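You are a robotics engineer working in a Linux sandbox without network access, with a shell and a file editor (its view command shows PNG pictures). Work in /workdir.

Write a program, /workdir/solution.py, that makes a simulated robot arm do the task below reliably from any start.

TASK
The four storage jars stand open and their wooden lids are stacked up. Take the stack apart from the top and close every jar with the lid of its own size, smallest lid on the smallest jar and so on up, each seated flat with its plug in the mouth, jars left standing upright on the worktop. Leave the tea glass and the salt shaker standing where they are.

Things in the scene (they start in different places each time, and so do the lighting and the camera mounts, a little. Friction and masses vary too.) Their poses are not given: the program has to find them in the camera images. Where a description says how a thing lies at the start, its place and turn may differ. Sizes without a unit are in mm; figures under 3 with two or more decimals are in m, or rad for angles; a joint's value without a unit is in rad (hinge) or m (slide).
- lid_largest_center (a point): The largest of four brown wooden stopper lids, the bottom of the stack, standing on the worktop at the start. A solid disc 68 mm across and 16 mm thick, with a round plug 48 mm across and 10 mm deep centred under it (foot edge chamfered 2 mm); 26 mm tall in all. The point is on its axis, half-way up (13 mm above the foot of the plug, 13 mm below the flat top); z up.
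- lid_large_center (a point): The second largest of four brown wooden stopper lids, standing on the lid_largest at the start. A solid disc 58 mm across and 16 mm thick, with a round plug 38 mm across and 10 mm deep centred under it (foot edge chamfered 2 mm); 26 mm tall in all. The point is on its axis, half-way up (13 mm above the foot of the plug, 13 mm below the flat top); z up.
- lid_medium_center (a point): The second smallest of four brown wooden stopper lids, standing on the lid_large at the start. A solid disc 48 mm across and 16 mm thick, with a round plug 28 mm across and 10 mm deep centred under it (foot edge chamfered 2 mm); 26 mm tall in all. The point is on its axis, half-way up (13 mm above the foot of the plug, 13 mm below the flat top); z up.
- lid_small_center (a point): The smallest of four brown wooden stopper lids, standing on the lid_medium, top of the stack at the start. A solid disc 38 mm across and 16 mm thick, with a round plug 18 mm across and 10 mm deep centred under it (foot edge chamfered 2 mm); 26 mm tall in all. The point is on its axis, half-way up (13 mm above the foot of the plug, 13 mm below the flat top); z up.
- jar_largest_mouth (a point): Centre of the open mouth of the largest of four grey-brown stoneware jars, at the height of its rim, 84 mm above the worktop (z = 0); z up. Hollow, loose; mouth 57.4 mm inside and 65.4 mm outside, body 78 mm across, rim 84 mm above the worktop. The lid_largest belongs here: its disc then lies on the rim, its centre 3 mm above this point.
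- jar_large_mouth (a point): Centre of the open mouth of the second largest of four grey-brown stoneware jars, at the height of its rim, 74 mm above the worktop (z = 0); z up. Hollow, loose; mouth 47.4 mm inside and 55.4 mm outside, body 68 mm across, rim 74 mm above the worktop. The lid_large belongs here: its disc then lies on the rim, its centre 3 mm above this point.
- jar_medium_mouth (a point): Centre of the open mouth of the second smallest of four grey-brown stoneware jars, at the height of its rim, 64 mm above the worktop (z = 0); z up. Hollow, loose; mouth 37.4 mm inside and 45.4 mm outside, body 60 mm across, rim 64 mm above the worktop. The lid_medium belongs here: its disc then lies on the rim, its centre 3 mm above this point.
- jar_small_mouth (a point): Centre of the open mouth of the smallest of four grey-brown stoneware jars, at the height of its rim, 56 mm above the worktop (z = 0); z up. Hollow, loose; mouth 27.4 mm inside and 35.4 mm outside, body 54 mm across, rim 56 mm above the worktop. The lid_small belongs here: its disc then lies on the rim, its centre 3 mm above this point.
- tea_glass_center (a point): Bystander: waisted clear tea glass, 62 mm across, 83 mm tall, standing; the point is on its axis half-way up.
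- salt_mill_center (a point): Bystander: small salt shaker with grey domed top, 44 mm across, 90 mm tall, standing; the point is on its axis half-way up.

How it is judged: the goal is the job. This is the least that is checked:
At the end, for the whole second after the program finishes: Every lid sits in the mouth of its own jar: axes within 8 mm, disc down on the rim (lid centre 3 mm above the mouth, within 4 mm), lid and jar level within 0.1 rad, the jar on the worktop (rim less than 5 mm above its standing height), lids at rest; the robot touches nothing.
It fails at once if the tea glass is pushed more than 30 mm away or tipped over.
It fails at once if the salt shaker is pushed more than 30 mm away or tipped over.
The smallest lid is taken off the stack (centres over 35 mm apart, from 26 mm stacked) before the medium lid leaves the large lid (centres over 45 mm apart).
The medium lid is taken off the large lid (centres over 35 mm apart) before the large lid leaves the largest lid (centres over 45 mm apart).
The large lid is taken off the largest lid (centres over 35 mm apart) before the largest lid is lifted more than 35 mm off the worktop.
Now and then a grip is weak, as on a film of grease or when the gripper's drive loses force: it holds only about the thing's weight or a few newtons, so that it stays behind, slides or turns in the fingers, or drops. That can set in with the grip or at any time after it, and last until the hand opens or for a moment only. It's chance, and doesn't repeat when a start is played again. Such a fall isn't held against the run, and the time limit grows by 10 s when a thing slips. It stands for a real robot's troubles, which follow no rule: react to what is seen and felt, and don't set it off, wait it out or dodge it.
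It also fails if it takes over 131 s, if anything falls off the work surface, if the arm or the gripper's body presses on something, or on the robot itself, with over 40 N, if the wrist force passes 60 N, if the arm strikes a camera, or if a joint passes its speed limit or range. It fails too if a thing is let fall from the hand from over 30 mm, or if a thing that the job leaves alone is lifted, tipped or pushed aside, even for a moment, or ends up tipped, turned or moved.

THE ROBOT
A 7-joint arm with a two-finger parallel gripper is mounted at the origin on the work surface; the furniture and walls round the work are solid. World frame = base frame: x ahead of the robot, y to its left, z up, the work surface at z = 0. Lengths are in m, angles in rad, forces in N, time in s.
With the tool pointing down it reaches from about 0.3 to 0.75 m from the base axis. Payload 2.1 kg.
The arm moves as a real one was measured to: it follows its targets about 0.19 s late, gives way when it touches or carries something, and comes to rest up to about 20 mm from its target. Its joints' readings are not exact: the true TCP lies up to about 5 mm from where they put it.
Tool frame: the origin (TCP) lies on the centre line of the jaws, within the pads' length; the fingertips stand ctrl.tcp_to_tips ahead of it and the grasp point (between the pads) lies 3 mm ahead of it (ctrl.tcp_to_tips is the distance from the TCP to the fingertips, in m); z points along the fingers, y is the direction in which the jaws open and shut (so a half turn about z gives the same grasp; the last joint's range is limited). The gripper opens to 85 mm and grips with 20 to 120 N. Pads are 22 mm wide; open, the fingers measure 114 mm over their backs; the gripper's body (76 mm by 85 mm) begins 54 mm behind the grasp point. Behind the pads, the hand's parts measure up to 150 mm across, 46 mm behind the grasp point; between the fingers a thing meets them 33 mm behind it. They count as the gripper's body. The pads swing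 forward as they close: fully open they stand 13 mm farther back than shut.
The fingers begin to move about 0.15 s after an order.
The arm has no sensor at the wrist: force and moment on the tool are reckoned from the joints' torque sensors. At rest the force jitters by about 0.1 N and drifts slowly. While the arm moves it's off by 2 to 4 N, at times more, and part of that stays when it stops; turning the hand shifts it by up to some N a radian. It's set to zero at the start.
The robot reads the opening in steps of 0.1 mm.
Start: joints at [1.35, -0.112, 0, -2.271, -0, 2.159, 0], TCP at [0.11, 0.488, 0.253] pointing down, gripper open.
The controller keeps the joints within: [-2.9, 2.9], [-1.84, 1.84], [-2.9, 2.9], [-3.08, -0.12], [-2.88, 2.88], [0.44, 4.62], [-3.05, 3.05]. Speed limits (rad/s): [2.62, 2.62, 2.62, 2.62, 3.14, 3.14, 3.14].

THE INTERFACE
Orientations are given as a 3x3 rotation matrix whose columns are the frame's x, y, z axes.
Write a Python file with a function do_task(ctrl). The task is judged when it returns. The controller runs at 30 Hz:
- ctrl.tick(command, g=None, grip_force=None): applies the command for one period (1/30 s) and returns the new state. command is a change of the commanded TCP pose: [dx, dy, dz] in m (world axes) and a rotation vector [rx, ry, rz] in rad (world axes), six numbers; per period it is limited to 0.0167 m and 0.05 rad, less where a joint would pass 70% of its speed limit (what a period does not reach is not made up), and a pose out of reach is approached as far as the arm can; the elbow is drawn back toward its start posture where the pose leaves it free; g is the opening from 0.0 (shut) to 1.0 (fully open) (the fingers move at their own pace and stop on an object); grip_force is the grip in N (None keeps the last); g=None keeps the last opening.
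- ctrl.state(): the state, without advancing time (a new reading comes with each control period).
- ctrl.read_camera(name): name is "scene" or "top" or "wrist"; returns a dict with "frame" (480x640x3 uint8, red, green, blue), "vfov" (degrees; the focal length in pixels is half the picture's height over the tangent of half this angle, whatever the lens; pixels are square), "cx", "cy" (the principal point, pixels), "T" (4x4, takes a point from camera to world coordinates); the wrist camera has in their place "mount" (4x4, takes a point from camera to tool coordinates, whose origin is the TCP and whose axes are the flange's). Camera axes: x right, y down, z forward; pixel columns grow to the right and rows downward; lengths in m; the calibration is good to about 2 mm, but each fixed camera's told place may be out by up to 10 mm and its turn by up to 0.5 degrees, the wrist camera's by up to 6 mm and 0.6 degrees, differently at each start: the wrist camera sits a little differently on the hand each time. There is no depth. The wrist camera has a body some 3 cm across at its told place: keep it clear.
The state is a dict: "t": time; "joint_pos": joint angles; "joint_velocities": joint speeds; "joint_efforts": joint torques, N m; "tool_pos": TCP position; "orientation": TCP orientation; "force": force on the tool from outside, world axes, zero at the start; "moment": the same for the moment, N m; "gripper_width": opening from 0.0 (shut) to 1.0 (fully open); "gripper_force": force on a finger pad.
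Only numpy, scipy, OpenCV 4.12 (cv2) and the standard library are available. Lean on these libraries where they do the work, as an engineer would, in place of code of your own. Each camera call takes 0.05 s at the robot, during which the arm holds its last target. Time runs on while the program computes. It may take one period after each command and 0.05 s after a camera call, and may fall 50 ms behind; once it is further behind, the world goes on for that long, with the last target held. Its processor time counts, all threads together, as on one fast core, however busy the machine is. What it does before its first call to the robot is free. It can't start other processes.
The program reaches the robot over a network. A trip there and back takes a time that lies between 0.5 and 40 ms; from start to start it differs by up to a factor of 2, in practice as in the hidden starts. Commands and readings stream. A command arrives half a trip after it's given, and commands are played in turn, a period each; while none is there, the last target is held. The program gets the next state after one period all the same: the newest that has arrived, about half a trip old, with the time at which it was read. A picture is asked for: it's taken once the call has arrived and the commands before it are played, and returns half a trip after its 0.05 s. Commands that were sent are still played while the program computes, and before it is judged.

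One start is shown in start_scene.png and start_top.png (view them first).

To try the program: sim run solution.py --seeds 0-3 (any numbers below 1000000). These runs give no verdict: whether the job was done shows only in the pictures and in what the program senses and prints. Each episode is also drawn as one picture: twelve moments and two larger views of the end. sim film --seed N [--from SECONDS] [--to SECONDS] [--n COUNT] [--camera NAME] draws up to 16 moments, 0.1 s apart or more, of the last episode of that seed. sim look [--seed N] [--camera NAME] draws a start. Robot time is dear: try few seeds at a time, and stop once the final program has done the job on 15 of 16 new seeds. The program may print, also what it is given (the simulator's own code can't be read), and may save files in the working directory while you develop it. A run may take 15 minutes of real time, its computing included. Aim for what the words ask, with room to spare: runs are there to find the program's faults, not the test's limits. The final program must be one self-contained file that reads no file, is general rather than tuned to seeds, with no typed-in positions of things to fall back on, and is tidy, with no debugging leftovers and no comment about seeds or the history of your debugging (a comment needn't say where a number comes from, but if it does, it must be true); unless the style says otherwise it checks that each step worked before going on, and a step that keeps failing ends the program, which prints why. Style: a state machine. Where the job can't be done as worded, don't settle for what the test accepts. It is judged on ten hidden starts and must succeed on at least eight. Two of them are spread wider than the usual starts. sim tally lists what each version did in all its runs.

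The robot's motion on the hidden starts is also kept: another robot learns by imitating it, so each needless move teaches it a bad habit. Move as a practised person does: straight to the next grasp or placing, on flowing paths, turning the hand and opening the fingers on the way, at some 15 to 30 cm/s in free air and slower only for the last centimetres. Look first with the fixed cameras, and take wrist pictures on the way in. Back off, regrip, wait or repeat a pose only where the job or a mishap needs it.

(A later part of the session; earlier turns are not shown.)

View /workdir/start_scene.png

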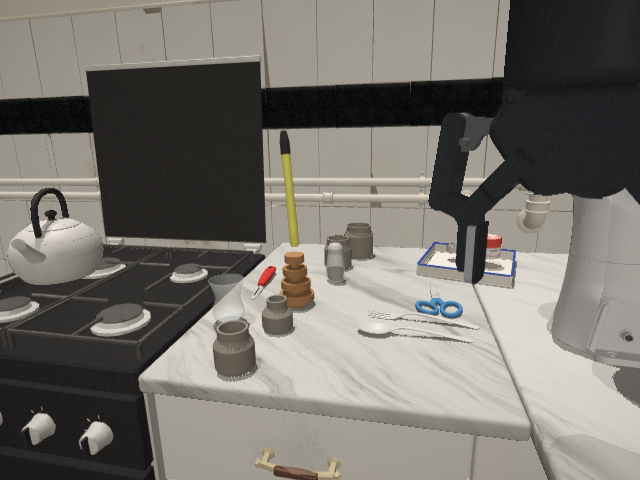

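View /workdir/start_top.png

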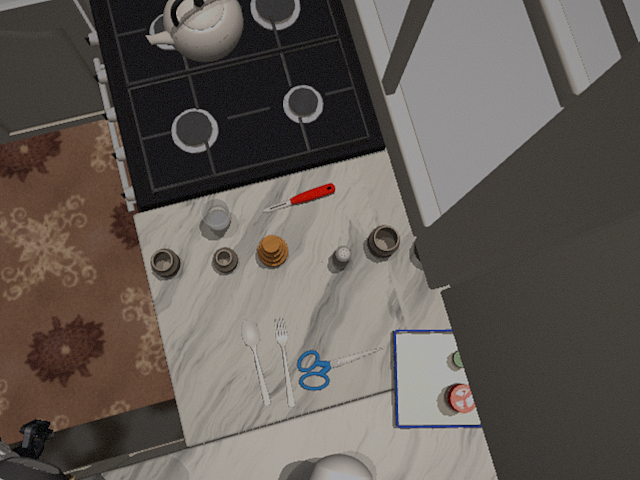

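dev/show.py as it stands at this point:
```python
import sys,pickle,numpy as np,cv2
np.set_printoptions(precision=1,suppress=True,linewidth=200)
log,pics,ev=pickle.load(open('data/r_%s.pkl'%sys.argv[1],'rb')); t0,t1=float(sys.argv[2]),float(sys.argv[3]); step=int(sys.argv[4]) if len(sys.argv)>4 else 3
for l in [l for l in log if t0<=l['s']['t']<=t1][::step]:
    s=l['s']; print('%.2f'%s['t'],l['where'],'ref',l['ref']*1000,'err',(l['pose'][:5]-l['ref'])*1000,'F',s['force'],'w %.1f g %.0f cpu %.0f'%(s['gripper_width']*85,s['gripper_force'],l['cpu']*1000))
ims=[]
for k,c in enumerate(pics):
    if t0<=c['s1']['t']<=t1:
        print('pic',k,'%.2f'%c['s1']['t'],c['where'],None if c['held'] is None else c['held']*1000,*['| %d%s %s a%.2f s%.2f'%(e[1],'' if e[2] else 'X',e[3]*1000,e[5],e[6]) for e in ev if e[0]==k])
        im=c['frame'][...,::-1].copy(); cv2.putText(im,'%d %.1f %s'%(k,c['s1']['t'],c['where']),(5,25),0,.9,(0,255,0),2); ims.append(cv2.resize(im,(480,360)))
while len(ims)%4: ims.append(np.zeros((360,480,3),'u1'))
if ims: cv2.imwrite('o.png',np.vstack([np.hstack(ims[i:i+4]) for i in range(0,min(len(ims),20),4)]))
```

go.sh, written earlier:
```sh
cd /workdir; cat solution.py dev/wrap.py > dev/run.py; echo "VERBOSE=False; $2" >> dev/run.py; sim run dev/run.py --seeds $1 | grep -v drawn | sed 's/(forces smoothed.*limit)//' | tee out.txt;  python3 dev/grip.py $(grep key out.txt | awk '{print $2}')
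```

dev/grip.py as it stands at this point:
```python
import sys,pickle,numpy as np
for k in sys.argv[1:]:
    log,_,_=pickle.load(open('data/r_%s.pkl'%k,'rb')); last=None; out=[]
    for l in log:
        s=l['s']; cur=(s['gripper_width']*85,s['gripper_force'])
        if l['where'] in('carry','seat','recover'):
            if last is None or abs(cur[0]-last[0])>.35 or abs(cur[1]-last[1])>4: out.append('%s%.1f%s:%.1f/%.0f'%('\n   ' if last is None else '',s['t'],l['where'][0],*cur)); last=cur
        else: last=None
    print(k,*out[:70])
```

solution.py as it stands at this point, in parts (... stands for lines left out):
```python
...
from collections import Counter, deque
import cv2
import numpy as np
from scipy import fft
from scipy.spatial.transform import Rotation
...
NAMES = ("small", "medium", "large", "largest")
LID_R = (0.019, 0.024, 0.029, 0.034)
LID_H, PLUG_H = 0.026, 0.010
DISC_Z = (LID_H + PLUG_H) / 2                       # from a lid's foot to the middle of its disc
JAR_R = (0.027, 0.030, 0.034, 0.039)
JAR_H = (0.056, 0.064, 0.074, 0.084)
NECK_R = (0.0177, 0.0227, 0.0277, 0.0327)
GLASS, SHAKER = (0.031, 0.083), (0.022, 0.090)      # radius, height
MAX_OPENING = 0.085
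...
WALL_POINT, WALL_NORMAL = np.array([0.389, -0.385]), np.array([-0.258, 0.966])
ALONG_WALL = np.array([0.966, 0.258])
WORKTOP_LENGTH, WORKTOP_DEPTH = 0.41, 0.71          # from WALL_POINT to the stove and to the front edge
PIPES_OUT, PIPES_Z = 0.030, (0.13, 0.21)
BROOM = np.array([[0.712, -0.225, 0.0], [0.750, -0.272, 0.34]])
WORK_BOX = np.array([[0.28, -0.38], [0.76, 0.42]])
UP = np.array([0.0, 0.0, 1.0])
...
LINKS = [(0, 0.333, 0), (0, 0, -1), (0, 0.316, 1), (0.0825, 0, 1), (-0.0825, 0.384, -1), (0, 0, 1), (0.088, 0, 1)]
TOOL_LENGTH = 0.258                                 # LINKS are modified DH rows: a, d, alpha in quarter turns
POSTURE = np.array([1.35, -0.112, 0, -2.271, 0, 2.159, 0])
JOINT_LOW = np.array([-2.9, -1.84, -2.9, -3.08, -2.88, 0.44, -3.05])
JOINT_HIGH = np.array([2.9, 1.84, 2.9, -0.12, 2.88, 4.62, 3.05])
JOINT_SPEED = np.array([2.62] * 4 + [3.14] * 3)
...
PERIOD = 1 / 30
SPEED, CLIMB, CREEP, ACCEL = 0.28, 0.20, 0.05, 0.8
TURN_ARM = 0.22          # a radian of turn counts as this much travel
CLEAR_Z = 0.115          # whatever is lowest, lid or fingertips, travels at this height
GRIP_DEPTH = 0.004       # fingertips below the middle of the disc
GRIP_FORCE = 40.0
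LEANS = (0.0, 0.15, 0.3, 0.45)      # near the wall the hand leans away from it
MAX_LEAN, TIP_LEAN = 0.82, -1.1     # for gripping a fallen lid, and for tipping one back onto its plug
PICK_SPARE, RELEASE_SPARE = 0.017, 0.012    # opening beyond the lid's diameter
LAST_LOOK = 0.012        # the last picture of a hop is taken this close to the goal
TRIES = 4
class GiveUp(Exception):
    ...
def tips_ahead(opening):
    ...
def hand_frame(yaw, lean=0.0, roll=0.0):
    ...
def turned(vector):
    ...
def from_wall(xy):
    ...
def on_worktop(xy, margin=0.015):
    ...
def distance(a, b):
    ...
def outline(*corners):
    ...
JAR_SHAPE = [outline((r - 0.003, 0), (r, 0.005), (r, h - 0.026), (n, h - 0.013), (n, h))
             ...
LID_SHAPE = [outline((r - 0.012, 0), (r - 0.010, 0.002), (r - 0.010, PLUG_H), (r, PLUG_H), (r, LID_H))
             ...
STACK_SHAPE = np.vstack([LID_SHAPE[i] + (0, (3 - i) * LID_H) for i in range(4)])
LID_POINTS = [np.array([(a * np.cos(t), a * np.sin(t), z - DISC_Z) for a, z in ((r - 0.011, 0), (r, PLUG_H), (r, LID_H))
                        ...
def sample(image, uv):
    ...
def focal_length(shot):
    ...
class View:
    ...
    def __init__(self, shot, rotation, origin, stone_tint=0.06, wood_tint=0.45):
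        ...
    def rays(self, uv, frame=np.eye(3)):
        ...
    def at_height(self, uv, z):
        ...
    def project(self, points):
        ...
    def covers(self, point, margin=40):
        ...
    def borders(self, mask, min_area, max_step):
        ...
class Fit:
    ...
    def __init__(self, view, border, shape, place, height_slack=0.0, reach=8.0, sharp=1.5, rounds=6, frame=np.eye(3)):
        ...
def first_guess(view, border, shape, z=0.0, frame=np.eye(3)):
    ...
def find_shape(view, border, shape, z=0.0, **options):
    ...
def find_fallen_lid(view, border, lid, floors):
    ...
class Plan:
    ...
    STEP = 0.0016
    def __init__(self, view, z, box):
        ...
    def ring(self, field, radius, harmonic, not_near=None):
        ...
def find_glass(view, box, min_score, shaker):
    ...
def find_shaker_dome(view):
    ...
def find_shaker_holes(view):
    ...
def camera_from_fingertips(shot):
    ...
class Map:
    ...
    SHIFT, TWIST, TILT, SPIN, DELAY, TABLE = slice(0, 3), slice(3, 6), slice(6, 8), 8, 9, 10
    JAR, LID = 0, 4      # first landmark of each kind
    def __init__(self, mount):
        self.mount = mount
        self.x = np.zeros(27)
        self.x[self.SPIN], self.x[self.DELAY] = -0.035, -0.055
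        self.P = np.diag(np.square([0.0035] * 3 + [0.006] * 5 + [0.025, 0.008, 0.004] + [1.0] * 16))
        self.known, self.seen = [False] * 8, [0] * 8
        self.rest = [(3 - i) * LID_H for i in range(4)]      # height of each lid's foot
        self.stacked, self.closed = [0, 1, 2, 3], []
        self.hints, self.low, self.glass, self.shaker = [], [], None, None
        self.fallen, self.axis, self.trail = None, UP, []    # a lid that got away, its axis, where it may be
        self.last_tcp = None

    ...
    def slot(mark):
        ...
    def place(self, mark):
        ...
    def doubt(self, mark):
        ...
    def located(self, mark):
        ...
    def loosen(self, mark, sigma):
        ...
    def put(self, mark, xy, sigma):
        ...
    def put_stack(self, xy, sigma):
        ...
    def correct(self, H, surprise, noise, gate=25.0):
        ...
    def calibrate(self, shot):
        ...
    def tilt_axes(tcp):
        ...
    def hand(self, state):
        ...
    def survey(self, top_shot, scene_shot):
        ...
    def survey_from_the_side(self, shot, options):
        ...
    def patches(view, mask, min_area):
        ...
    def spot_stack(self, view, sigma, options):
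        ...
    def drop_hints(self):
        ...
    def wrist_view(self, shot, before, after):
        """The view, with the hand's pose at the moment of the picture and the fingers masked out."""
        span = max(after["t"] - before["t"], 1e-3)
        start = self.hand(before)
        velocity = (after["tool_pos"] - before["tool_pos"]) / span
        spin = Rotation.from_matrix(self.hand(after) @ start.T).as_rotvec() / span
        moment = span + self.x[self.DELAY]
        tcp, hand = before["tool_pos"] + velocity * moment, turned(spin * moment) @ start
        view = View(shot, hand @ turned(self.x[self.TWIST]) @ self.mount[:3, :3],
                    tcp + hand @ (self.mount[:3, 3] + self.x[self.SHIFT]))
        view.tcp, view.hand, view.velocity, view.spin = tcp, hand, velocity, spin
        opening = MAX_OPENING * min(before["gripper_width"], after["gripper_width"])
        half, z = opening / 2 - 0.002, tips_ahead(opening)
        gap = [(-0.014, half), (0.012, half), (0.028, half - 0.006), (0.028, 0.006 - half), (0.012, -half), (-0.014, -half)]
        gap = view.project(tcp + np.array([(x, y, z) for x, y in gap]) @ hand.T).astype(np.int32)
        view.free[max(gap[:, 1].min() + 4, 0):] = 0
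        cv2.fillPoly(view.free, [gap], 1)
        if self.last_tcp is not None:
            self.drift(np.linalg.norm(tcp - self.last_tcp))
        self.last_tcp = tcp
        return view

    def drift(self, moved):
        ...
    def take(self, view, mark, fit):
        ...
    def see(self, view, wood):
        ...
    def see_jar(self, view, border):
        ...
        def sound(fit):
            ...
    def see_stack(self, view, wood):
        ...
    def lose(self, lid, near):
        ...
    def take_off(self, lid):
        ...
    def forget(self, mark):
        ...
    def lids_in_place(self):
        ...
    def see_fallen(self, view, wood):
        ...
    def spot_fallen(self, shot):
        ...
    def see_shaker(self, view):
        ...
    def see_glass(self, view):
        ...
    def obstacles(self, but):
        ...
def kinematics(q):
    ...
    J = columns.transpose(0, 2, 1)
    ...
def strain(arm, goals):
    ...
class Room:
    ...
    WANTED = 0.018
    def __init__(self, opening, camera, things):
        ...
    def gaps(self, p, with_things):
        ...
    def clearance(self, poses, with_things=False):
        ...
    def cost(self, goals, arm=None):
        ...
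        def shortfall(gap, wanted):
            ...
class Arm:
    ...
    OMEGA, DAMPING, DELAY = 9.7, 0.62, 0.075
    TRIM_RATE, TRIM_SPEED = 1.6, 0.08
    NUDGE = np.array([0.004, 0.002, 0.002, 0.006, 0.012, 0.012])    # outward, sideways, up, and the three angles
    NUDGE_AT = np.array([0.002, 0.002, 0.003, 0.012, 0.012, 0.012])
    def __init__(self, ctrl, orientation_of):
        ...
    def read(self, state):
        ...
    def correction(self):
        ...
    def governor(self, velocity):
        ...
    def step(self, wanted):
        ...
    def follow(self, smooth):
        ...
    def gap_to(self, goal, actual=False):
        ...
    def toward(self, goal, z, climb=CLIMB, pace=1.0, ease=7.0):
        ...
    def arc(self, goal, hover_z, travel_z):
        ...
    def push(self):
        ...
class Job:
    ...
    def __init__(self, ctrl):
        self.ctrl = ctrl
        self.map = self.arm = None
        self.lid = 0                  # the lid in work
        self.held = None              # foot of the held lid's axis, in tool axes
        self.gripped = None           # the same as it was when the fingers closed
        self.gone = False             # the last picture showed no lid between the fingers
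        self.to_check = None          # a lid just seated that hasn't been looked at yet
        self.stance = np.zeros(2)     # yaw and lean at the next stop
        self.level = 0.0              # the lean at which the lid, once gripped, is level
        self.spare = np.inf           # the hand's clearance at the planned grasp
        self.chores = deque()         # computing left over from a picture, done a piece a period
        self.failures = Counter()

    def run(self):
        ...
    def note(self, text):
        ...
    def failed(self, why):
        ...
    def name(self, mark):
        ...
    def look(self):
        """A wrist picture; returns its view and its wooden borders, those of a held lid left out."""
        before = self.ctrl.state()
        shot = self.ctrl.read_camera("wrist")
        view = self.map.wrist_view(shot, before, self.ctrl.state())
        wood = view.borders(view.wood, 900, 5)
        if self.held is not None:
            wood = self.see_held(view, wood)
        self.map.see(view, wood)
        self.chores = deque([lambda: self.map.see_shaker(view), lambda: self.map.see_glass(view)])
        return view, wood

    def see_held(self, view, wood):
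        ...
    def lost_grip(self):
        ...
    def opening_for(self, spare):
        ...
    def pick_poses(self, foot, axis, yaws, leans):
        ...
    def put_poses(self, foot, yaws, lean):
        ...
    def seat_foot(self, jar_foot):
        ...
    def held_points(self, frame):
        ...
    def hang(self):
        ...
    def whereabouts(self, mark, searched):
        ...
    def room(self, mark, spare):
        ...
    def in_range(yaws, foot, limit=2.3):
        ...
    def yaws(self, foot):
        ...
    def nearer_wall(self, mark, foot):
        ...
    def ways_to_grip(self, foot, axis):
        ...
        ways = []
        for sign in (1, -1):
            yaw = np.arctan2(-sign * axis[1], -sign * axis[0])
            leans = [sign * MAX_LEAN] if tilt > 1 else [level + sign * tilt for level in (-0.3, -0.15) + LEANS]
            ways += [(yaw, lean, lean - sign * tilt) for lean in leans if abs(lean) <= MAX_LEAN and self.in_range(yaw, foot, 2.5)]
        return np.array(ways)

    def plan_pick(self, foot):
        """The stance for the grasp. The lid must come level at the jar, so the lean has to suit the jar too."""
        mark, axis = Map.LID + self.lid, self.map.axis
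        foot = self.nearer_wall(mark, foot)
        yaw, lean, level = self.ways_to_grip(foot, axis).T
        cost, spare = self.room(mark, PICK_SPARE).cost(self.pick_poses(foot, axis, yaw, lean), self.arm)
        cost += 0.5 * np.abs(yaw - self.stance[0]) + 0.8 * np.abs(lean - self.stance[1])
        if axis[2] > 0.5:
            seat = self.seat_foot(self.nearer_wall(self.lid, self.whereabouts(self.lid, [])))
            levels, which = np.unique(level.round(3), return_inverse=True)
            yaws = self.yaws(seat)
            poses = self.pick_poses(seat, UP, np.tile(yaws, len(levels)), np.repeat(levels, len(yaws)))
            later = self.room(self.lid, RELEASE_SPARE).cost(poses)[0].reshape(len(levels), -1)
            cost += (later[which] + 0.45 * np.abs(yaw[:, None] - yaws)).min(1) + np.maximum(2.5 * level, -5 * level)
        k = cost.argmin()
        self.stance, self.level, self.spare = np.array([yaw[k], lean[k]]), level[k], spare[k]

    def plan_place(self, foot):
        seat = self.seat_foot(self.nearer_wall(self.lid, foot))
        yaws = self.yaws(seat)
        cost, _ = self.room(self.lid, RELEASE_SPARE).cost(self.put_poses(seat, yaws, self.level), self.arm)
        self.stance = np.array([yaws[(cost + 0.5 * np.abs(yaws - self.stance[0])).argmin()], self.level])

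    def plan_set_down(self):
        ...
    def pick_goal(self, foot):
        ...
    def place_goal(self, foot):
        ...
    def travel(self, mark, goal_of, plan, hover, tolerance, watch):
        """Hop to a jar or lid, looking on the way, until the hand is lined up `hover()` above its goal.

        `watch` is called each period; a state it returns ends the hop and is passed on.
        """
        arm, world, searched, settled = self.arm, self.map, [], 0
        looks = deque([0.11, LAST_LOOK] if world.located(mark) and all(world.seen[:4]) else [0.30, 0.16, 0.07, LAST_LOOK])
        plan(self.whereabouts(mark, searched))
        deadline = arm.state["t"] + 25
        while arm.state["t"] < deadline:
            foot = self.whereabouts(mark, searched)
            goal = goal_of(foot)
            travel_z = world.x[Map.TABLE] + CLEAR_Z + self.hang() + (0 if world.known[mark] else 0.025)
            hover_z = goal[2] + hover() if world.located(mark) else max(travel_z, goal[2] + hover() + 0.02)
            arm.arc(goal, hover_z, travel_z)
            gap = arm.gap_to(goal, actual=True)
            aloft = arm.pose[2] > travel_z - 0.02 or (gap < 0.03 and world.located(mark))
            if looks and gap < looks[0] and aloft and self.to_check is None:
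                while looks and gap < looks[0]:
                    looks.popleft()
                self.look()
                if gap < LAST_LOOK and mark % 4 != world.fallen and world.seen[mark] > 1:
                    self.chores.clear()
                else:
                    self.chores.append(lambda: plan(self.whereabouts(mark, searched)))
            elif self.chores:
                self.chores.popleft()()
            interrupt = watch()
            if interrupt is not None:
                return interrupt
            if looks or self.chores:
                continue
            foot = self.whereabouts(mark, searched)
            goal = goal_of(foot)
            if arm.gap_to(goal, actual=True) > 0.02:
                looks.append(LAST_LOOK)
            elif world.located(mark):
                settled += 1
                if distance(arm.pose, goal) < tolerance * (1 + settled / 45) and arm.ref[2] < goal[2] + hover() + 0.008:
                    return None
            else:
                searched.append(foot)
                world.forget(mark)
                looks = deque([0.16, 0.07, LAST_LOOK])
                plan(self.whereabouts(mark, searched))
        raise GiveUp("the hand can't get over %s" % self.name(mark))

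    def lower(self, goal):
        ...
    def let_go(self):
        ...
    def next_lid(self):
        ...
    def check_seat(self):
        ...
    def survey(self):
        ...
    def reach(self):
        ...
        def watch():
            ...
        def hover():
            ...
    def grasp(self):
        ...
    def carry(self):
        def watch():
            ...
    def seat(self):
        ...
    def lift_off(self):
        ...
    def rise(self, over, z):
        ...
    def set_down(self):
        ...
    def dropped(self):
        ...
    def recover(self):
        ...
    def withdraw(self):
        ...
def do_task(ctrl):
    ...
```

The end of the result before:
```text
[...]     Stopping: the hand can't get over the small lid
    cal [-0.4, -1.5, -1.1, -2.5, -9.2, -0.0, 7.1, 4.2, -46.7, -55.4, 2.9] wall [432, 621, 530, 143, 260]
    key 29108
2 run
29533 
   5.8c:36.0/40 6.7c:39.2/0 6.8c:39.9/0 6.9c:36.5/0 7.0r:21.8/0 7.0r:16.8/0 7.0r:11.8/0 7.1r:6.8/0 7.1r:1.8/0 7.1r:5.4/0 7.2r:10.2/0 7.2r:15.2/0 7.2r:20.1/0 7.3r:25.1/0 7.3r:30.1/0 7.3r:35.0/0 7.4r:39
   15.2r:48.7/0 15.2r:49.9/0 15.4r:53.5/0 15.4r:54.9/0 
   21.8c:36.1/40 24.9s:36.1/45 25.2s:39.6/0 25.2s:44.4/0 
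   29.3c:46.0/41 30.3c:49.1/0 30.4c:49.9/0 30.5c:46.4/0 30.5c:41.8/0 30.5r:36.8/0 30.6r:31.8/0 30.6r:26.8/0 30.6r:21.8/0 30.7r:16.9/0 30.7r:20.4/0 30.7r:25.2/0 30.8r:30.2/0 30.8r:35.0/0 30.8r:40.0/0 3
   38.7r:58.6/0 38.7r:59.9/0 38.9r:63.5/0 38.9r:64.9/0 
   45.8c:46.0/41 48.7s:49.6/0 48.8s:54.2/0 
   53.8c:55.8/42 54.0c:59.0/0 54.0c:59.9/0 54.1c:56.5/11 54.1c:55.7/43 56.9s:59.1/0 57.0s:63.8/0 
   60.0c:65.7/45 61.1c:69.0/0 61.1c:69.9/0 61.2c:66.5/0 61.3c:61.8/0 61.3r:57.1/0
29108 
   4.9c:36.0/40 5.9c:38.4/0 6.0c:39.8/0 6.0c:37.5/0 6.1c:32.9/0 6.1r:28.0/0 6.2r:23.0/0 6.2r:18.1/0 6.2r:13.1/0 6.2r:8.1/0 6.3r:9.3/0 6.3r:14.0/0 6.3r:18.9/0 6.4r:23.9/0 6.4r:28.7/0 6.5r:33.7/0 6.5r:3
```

```bash
cd /workdir; python3 dev/show.py 29108 6 16 10| cut -c1-190; python3 -c "
import pickle,numpy as np
np.set_printoptions(precision=2,suppress=True)
log,pics,_=pickle.load(open('data/r_29108.pkl','rb')); print([round(c['s1']['t'],1) for c in pics])
for l in log[180:360:12]: print(round(l['s']['t'],1),l['s']['joint_pos'],l['s']['joint_velocities'],l['trim'])"
```

View /workdir/o.png

```text
6.02 carry ref [548.  101.  121.8   0.   -0. ] err [ -5.  -25.2  28.   10.1  15.4] F [-1.6 -4.1  1.8] w 40.0 g 0 cpu 4
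6.35 recover ref [548.3 103.9 132.4   0.   -0. ] err [-3.5 -1.6 -9.8  5.6 -9.7] F [-0.8 -4.   0.7] w 18.9 g 0 cpu 3
6.68 recover ref [548.3 104.  181.3   0.   -0. ] err [  7.2   2.9 -53.2   5.2  12. ] F [ 0.1 -1.9 -1.2] w 55.0 g 0 cpu 3
7.10 reach ref [548.3 103.6 186.3  13.4   5.3] err [  2.3   1.8   6.1 -12.    5.6] F [-0.4 -4.   1.2] w 55.0 g 0 cpu 15
7.43 reach ref [548.2  94.5 186.3 317.7 125.3] err [  -0.9    8.5    3.5 -287.4 -118.4] F [ 1.4 -3.   0.9] w 55.0 g 0 cpu 3
7.77 reach ref [548.2  85.3 186.3 625.3 246.5] err [   6.6    6.7   -4.9 -279.8 -115.1] F [ 0.8 -3.   0.9] w 55.0 g 0 cpu 3
8.10 reach ref [548.1  78.4 186.3 855.1 337.1] err [  -2.4    5.6    1.8 -209.8  -79.9] F [-1.6 -1.6  0.2] w 55.0 g 0 cpu 2
8.43 reach ref [ 548.    71.2  186.3 1097.3  432.6] err [   0.3    5.6    3.3 -205.1  -74.4] F [ 0.1 -1.7  0.6] w 55.0 g 0 cpu 4
8.77 reach ref [ 548.    61.3  183.3 1428.3  563.1] err [  -8.4    8.1    3.3 -288.7 -119.4] F [ 0.  -2.5  1.1] w 55.0 g 0 cpu 2
9.10 reach ref [ 547.9   49.6  161.6 1819.9  717.5] err [  -7.8    8.4   24.4 -339.7 -137.7] F [-0.5 -0.2  0.5] w 55.0 g 0 cpu 3
9.52 reach ref [ 540.6   48.6  144.7 2044.6  818.9] err [   8.7   -1.9   11.  -164.4  -64.6] F [-1.3 -2.4  0.7] w 55.0 g 0 cpu 2
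9.85 reach ref [ 533.5   50.3  144.7 1819.3  843.4] err [  9.1   0.9  -5.4 214.9 -15.4] F [ 0.8 -1.4  1.2] w 55.0 g 0 cpu 3
10.18 reach ref [ 529.2   50.6  144.7 1395.7  833.7] err [ 17.4  -6.1  -6.9 434.8  28.8] F [-1.9 -2.8 -0.2] w 55.0 g 0 cpu 1
10.52 reach ref [525.   50.8 144.  984.6 824.2] err [ 15.4   0.7  -0.4 406.1  23.7] F [-0.7 -2.1 -0.3] w 55.0 g 0 cpu 2
10.85 reach ref [523.2  50.9 102.8 811.3 820.3] err [ -1.4   1.   40.3 141.1   5.1] F [-0.3 -3.7  1.6] w 55.0 g 0 cpu 2
11.26 reach ref [528.5  52.6  73.4 801.3 820. ] err [-19.9   1.5  25.3 -20.5   0.3] F [-1.2 -4.3  1.2] w 55.0 g 0 cpu 2
11.59 reach ref [529.   52.5 127.2 830.3 820. ] err [ -6.6  -0.5 -53.1 -54.8  -2.4] F [-2.1 -3.8 -0.1] w 55.0 g 0 cpu 4
11.93 reach ref [ 534.9   51.9  136.6 1167.5  820. ] err [   1.7    0.1  -15.2 -285.4   -9.3] F [-1.4 -4.1 -0. ] w 55.0 g 0 cpu 5
12.26 reach ref [ 542.4   51.   137.7 1590.3  820. ] err [ -15.3    2.9   11.6 -369.2    1.7] F [-0.7 -2.8 -0.1] w 55.0 g 0 cpu 3
12.59 reach ref [ 547.5   50.5  129.8 1883.7  820. ] err [  -6.5    0.1   17.9 -275.4   -8. ] F [-0.5 -2.6  1.4] w 55.0 g 0 cpu 3
13.01 reach ref [ 547.2   49.9   69.4 1918.5  820. ] err [  3.    0.4  49.3 -46.8  -9. ] F [-0.9 -2.   0.9] w 55.0 g 0 cpu 97
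13.34 reach ref [ 542.3   47.   100.4 1919.4  820. ] err [  3.4   1.7 -35.    7.   11.9] F [-1.1 -0.7 -0.8] w 55.0 g 0 cpu 6
13.68 reach ref [ 539.2   47.2  134.6 1745.5  820. ] err [ 13.9  -1.7 -40.8 203.6   3.5] F [ 0.8 -1.8 -0.1] w 55.0 g 0 cpu 4
14.01 reach ref [ 531.7   47.5  137.2 1322.6  820. ] err [ 18.3  -1.8   1.7 415.5   7.8] F [ 0.5 -1.9  0.9] w 55.0 g 0 cpu 4
14.34 reach ref [524.7  47.8 137.4 931.1 820. ] err [ 11.1  -0.2  -2.8 365.1   9.3] F [-0.  -2.9  0.4] w 55.0 g 0 cpu 4
14.68 reach ref [522.5  47.9  90.8 806.5 820. ] err [-3.6  0.9 45.7 83.3 -5.5] F [-0.5 -3.5  1.2] w 55.0 g 0 cpu 4
15.08 reach ref [526.7  49.   80.5 801.6 820. ] err [-17.7   0.7  11.7 -32.6  -5.3] F [-0.8 -3.   1.8] w 55.0 g 0 cpu 4
15.42 reach ref [527.8  48.9 129.9 873.8 820. ] err [  -4.5   -2.2  -52.2 -100.3   -0.6] F [-2.8 -2.1 -2.1] w 55.0 g 0 cpu 7
15.75 reach ref [ 534.    48.5  137.2 1248.5  820. ] err [  -0.7    2.4   -8.2 -312.2  -10.5] F [-1.6 -2.6  0.3] w 55.0 g 0 cpu 4
pic 8 7.03 recover None | 7 [ 0.7 -1.7 -0.9] a0.54 s0.85 | 0 [ 0.1  0.  -0.8] a1.00 s0.88 | 2 [-0.5 -0.1 -0.5] a1.00 s0.89 | 1 [-1.6 -1.1  1.7] a0.42 s0.80
pic 9 9.28 reach None
pic 10 11.03 reach None | 1 [-3.1  0.5  7.9] a0.42 s0.80 | 2 [1.2 3.8 4.8] a0.79 s0.82 | 0 [2.9 5.6 1.6] a0.88 s0.82
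pic 11 12.97 reach None | 0 [-3.4 -1.2 -2.5] a0.71 s0.50
pic 12 14.78 reach None | 1 [ 0.5  2.5 -1. ] a0.42 s0.83 | 2 [0.7 1.  0.5] a0.79 s0.80 | 0 [ 2.1  2.8 -0.7] a0.83 s0.80
[0.1, 0.1, 0.2, 2.4, 3.0, 3.4, 3.7, 5.7, 7.0, 9.3, 11.0, 13.0, 14.8, 16.8, 18.8, 20.9, 22.9, 25.0, 27.0, 29.1, 31.1]
6.7 [ 0.25  0.23 -0.07 -2.16  0.03  2.4   0.2 ] [-0.   -0.35 -0.    0.14 -0.03 -0.51  0.02] [ 0.   -0.    0.    0.    0.01 -0.  ]
7.2 [ 0.25  0.13 -0.07 -2.14  0.01  2.28  0.21] [-0.   -0.   -0.   -0.03 -0.01 -0.   -0.  ] [-0.   -0.    0.01  0.   -0.   -0.01]
7.6 [ 0.24  0.12 -0.06 -2.2   0.    2.4   0.  ] [-0.13 -0.13  0.02 -0.41  0.07  0.73 -1.25] [-0.   -0.    0.    0.01  0.   -0.01]
8.0 [ 0.19  0.03 -0.06 -2.36  0.21  2.58 -0.6 ] [-0.06 -0.17  0.   -0.24  0.68  0.24 -1.45] [-0.01 -0.    0.01  0.02  0.01 -0.01]
8.4 [ 0.15  0.02 -0.06 -2.38  0.5   2.61 -1.18] [-0.12  0.01 -0.04 -0.    0.62 -0.09 -1.34] [-0.   -0.    0.    0.03  0.01 -0.01]
8.8 [ 0.09  0.05 -0.08 -2.33  0.7   2.42 -1.7 ] [-0.25  0.19 -0.05  0.32  0.38 -0.71 -1.33] [-0.   -0.    0.    0.03  0.01 -0.01]
9.2 [-0.05  0.22 -0.09 -2.12  0.75  2.04 -2.19] [-0.31  0.7   0.    0.77 -0.   -1.06 -1.08] [ 0.   -0.    0.    0.04  0.02 -0.01]
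9.7 [-0.15  0.5  -0.03 -1.81  0.64  1.72 -2.46] [-0.14  0.3   0.18  0.3  -0.15 -0.35 -0.22] [ 0.   -0.    0.    0.05  0.01 -0.01]
10.1 [-0.21  0.49  0.01 -1.86  0.73  1.76 -2.45] [-0.18 -0.37  0.05 -0.73  0.71  0.72  0.23] [ 0.   -0.    0.    0.04  0.01 -0.01]
10.5 [-0.24  0.26  0.05 -2.24  1.07  2.14 -2.32] [ 0.01 -0.67  0.21 -0.97  1.12  1.05  0.25] [-0.01  0.    0.01 -0.    0.   -0.01]
10.9 [-0.18  0.07  0.11 -2.52  1.56  2.51 -2.29] [ 0.2  -0.13  0.11 -0.32  1.14  0.58 -0.22] [-0.01  0.    0.01 -0.03 -0.   -0.  ]
11.4 [-0.15  0.2   0.12 -2.5   1.86  2.57 -2.51] [-0.    0.41 -0.02  0.26  0.22 -0.   -0.29] [-0.   -0.    0.   -0.02 -0.01 -0.01]
11.8 [-0.15  0.2   0.12 -2.46  1.78  2.57 -2.44] [ 0.02 -0.39 -0.02  0.   -0.88 -0.    0.73] [ 0.   -0.    0.   -0.01 -0.   -0.01]
12.2 [-0.17  0.13  0.05 -2.42  1.3   2.35 -2.28] [-0.21  0.16 -0.2   0.41 -1.27 -0.96 -0.  ] [-0.   -0.    0.01 -0.01 -0.   -0.  ]
12.6 [-0.22  0.33  0.03 -2.09  0.87  1.99 -2.32] [-0.01  0.64  0.01  0.91 -0.75 -0.75 -0.28] [ 0. -0. -0.  0.  0.  0.]
```

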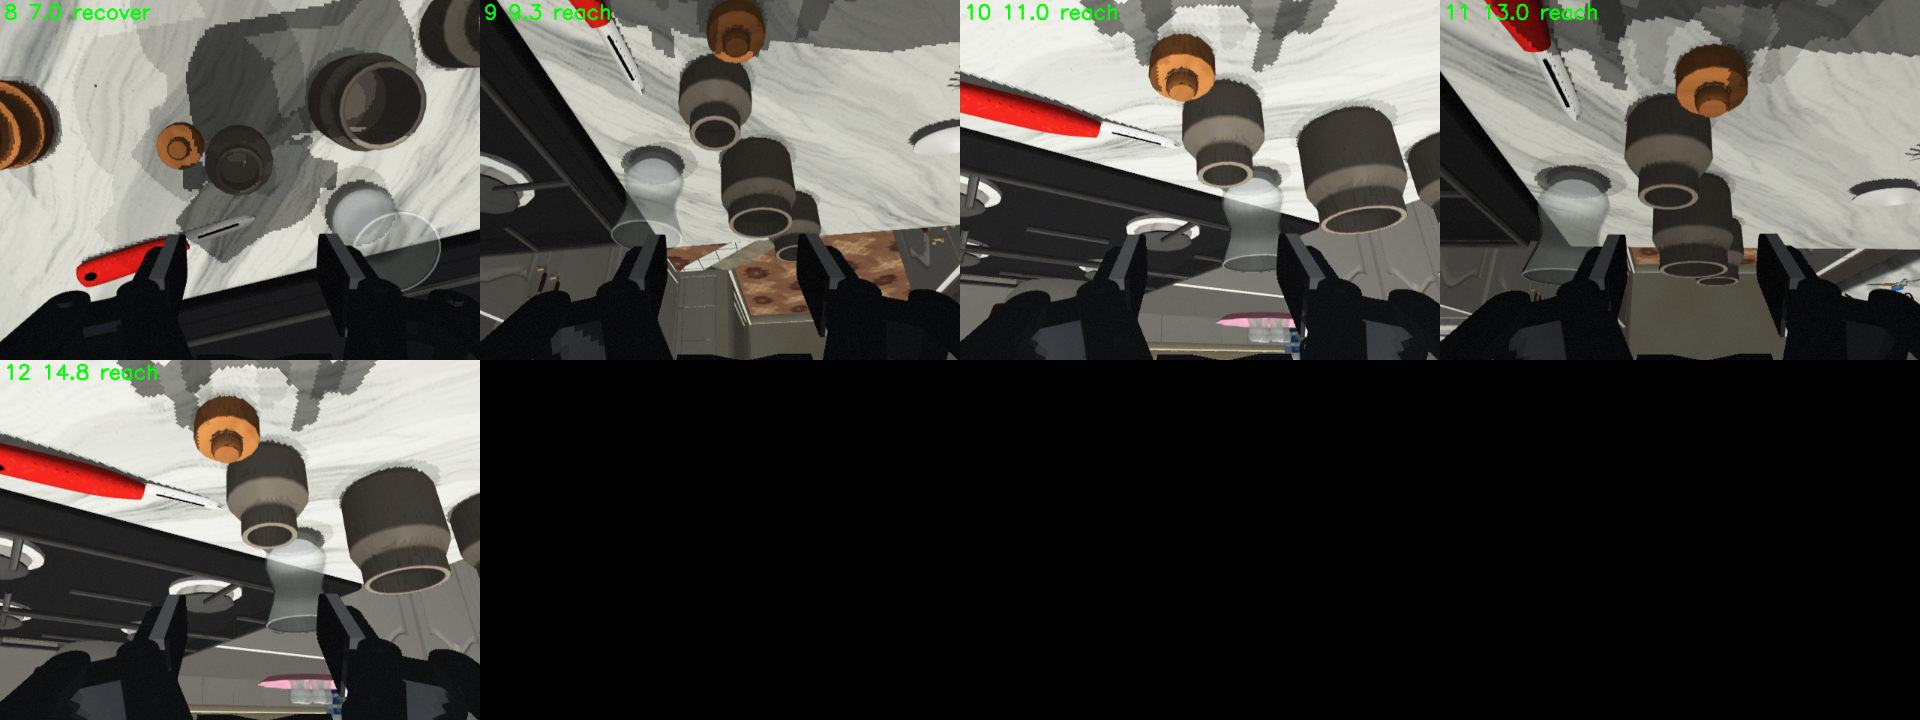

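```bash
cd /workdir; python3 - <<'E'
s=open('solution.py').read()
def rep(a,b,n=1):
    global s
    assert s.count(a)>=1,a
    s=s.replace(a,b)
rep('''        if self.last_tcp is not None:
            self.drift(np.linalg.norm(tcp - self.last_tcp))
        self.last_tcp = tcp
''','''        if self.last_pose is not None:
            self.drift(np.linalg.norm(tcp - self.last_pose[0]) + 0.6 * np.linalg.norm(hand[:, 2] - self.last_pose[1]))
        self.last_pose = tcp, hand[:, 2]
''')
rep("self.last_tcp = None","self.last_pose = None")
rep('''        self.chores = deque([lambda: self.map.see_shaker(view), lambda: self.map.see_glass(view)])
''','''        if abs(self.arm.pose[4]) < 0.55:
            self.chores = deque([lambda: self.map.see_shaker(view), lambda: self.map.see_glass(view)])
''')
rep('''        cost += 0.5 * np.abs(yaw - self.stance[0]) + 0.8 * np.abs(lean - self.stance[1])
''','')
rep('''        k = cost.argmin()
        self.stance, self.level, self.spare = np.array([yaw[k], lean[k]]), level[k], spare[k]
''','''        k = self.choose(cost, yaw, lean)
        self.level, self.spare = level[k], spare[k]
''')
rep('''        self.stance = np.array([yaws[(cost + 0.5 * np.abs(yaws - self.stance[0])).argmin()], self.level])
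''','''        self.choose(cost, yaws, np.full(len(yaws), self.level))
''')
rep('''    def plan_pick(self, foot):''','''    def choose(self, cost, yaws, leans):
        """Take the best stance, turning the hand no more than needed and ever less ready to change the plan."""
        change = 0.5 * np.abs(yaws - self.stance[0]) + 0.8 * np.abs(leans - self.stance[1])
        k = (cost + change + self.resolve * (change > 0.07)).argmin()
        self.resolve = 2 * self.resolve + 1 if change[k] > 0.07 else self.resolve + 0.3
        self.stance = np.array([yaws[k], leans[k]])
        return k

    def plan_pick(self, foot):''')
rep('''        self.spare = np.inf ''','''        self.resolve = 0.0            # what a change of stance must gain, growing during a hop
        self.spare = np.inf ''')
rep('''        arm, world, searched, settled = self.arm, self.map, [], 0
''','''        arm, world, searched, settled = self.arm, self.map, [], 0
        self.resolve = 0.0
''')
rep('''                world.forget(mark)
                looks''','''                world.forget(mark)
                self.resolve = 0.0
                looks''')
rep('''                    self.chores.clear()
                else:
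''','''                    self.chores.clear()
                else:
                    self.resolve += 1.5 * (gap < LAST_LOOK)
''')
open('solution.py','w').write(s)
E
sed -i "s/if l\['where'\] in('carry','seat','recover'):/if l['where'] in('carry','seat') and l['g']==0:/" dev/grip.py
bash dev/go.sh 7,8 "DROPS={0:25,1:6,2:7,3:8}" | cut -c1-200
```

```text
seed 7: ran (16.57 s, 0.11 s of it while the program computed)
  peaks : {'wrist_N': 29.47, 'joint_speed': 0.59}
  printed:
      6.1 s  small lid: it slipped from the fingers
             found True [539.  58.  23.] axis [ 0. -0. -1.]
             set down (np.float64(0.7204722273289743), array([ 0.58539128, -0.17483236,  0.03041691,  0.8       , -1.1       ]))
     14.7 s  small lid: it had to be set down for a new grip
    Stopping: the arm has run into something
    cal [0.8, -1.5, 1.7, 3.0, -3.7, -0.4, 1.2, -0.4, -36.2, -52.3, 2.6] wall [435, 625, 534, 149, 264]
    key 29108
seed 8: ran (11.51 s, 0.09 s of it while the program computed)
  peaks : {'wrist_N': 4.48, 'joint_speed': 0.53}
  printed:
      6.3 s  small lid: it slipped from the fingers
             found True [512.  93.  22.] axis [ 0. -0. -1.]
    Stopping: the small lid has fallen where the hand can't get at it
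    cal [-0.7, -2.3, 1.8, -2.5, -4.4, -0.7, 0.5, -1.9, -40.6, -54.2, 1.0] wall [619, 488, 181, 385, 190]
    key 26823
2 run
29108 
   4.9c:36.0/40 
   5.9c:36.0/40 5.9c:38.5/0 5.9c:39.8/0 6.0c:37.5/0 6.1c:32.9/0
26823 
   5.1c:36.2/40 
   6.1c:36.2/40 6.1c:37.5/1 6.2c:40.0/0 6.3c:36.5/0 6.3c:31.7/0
```

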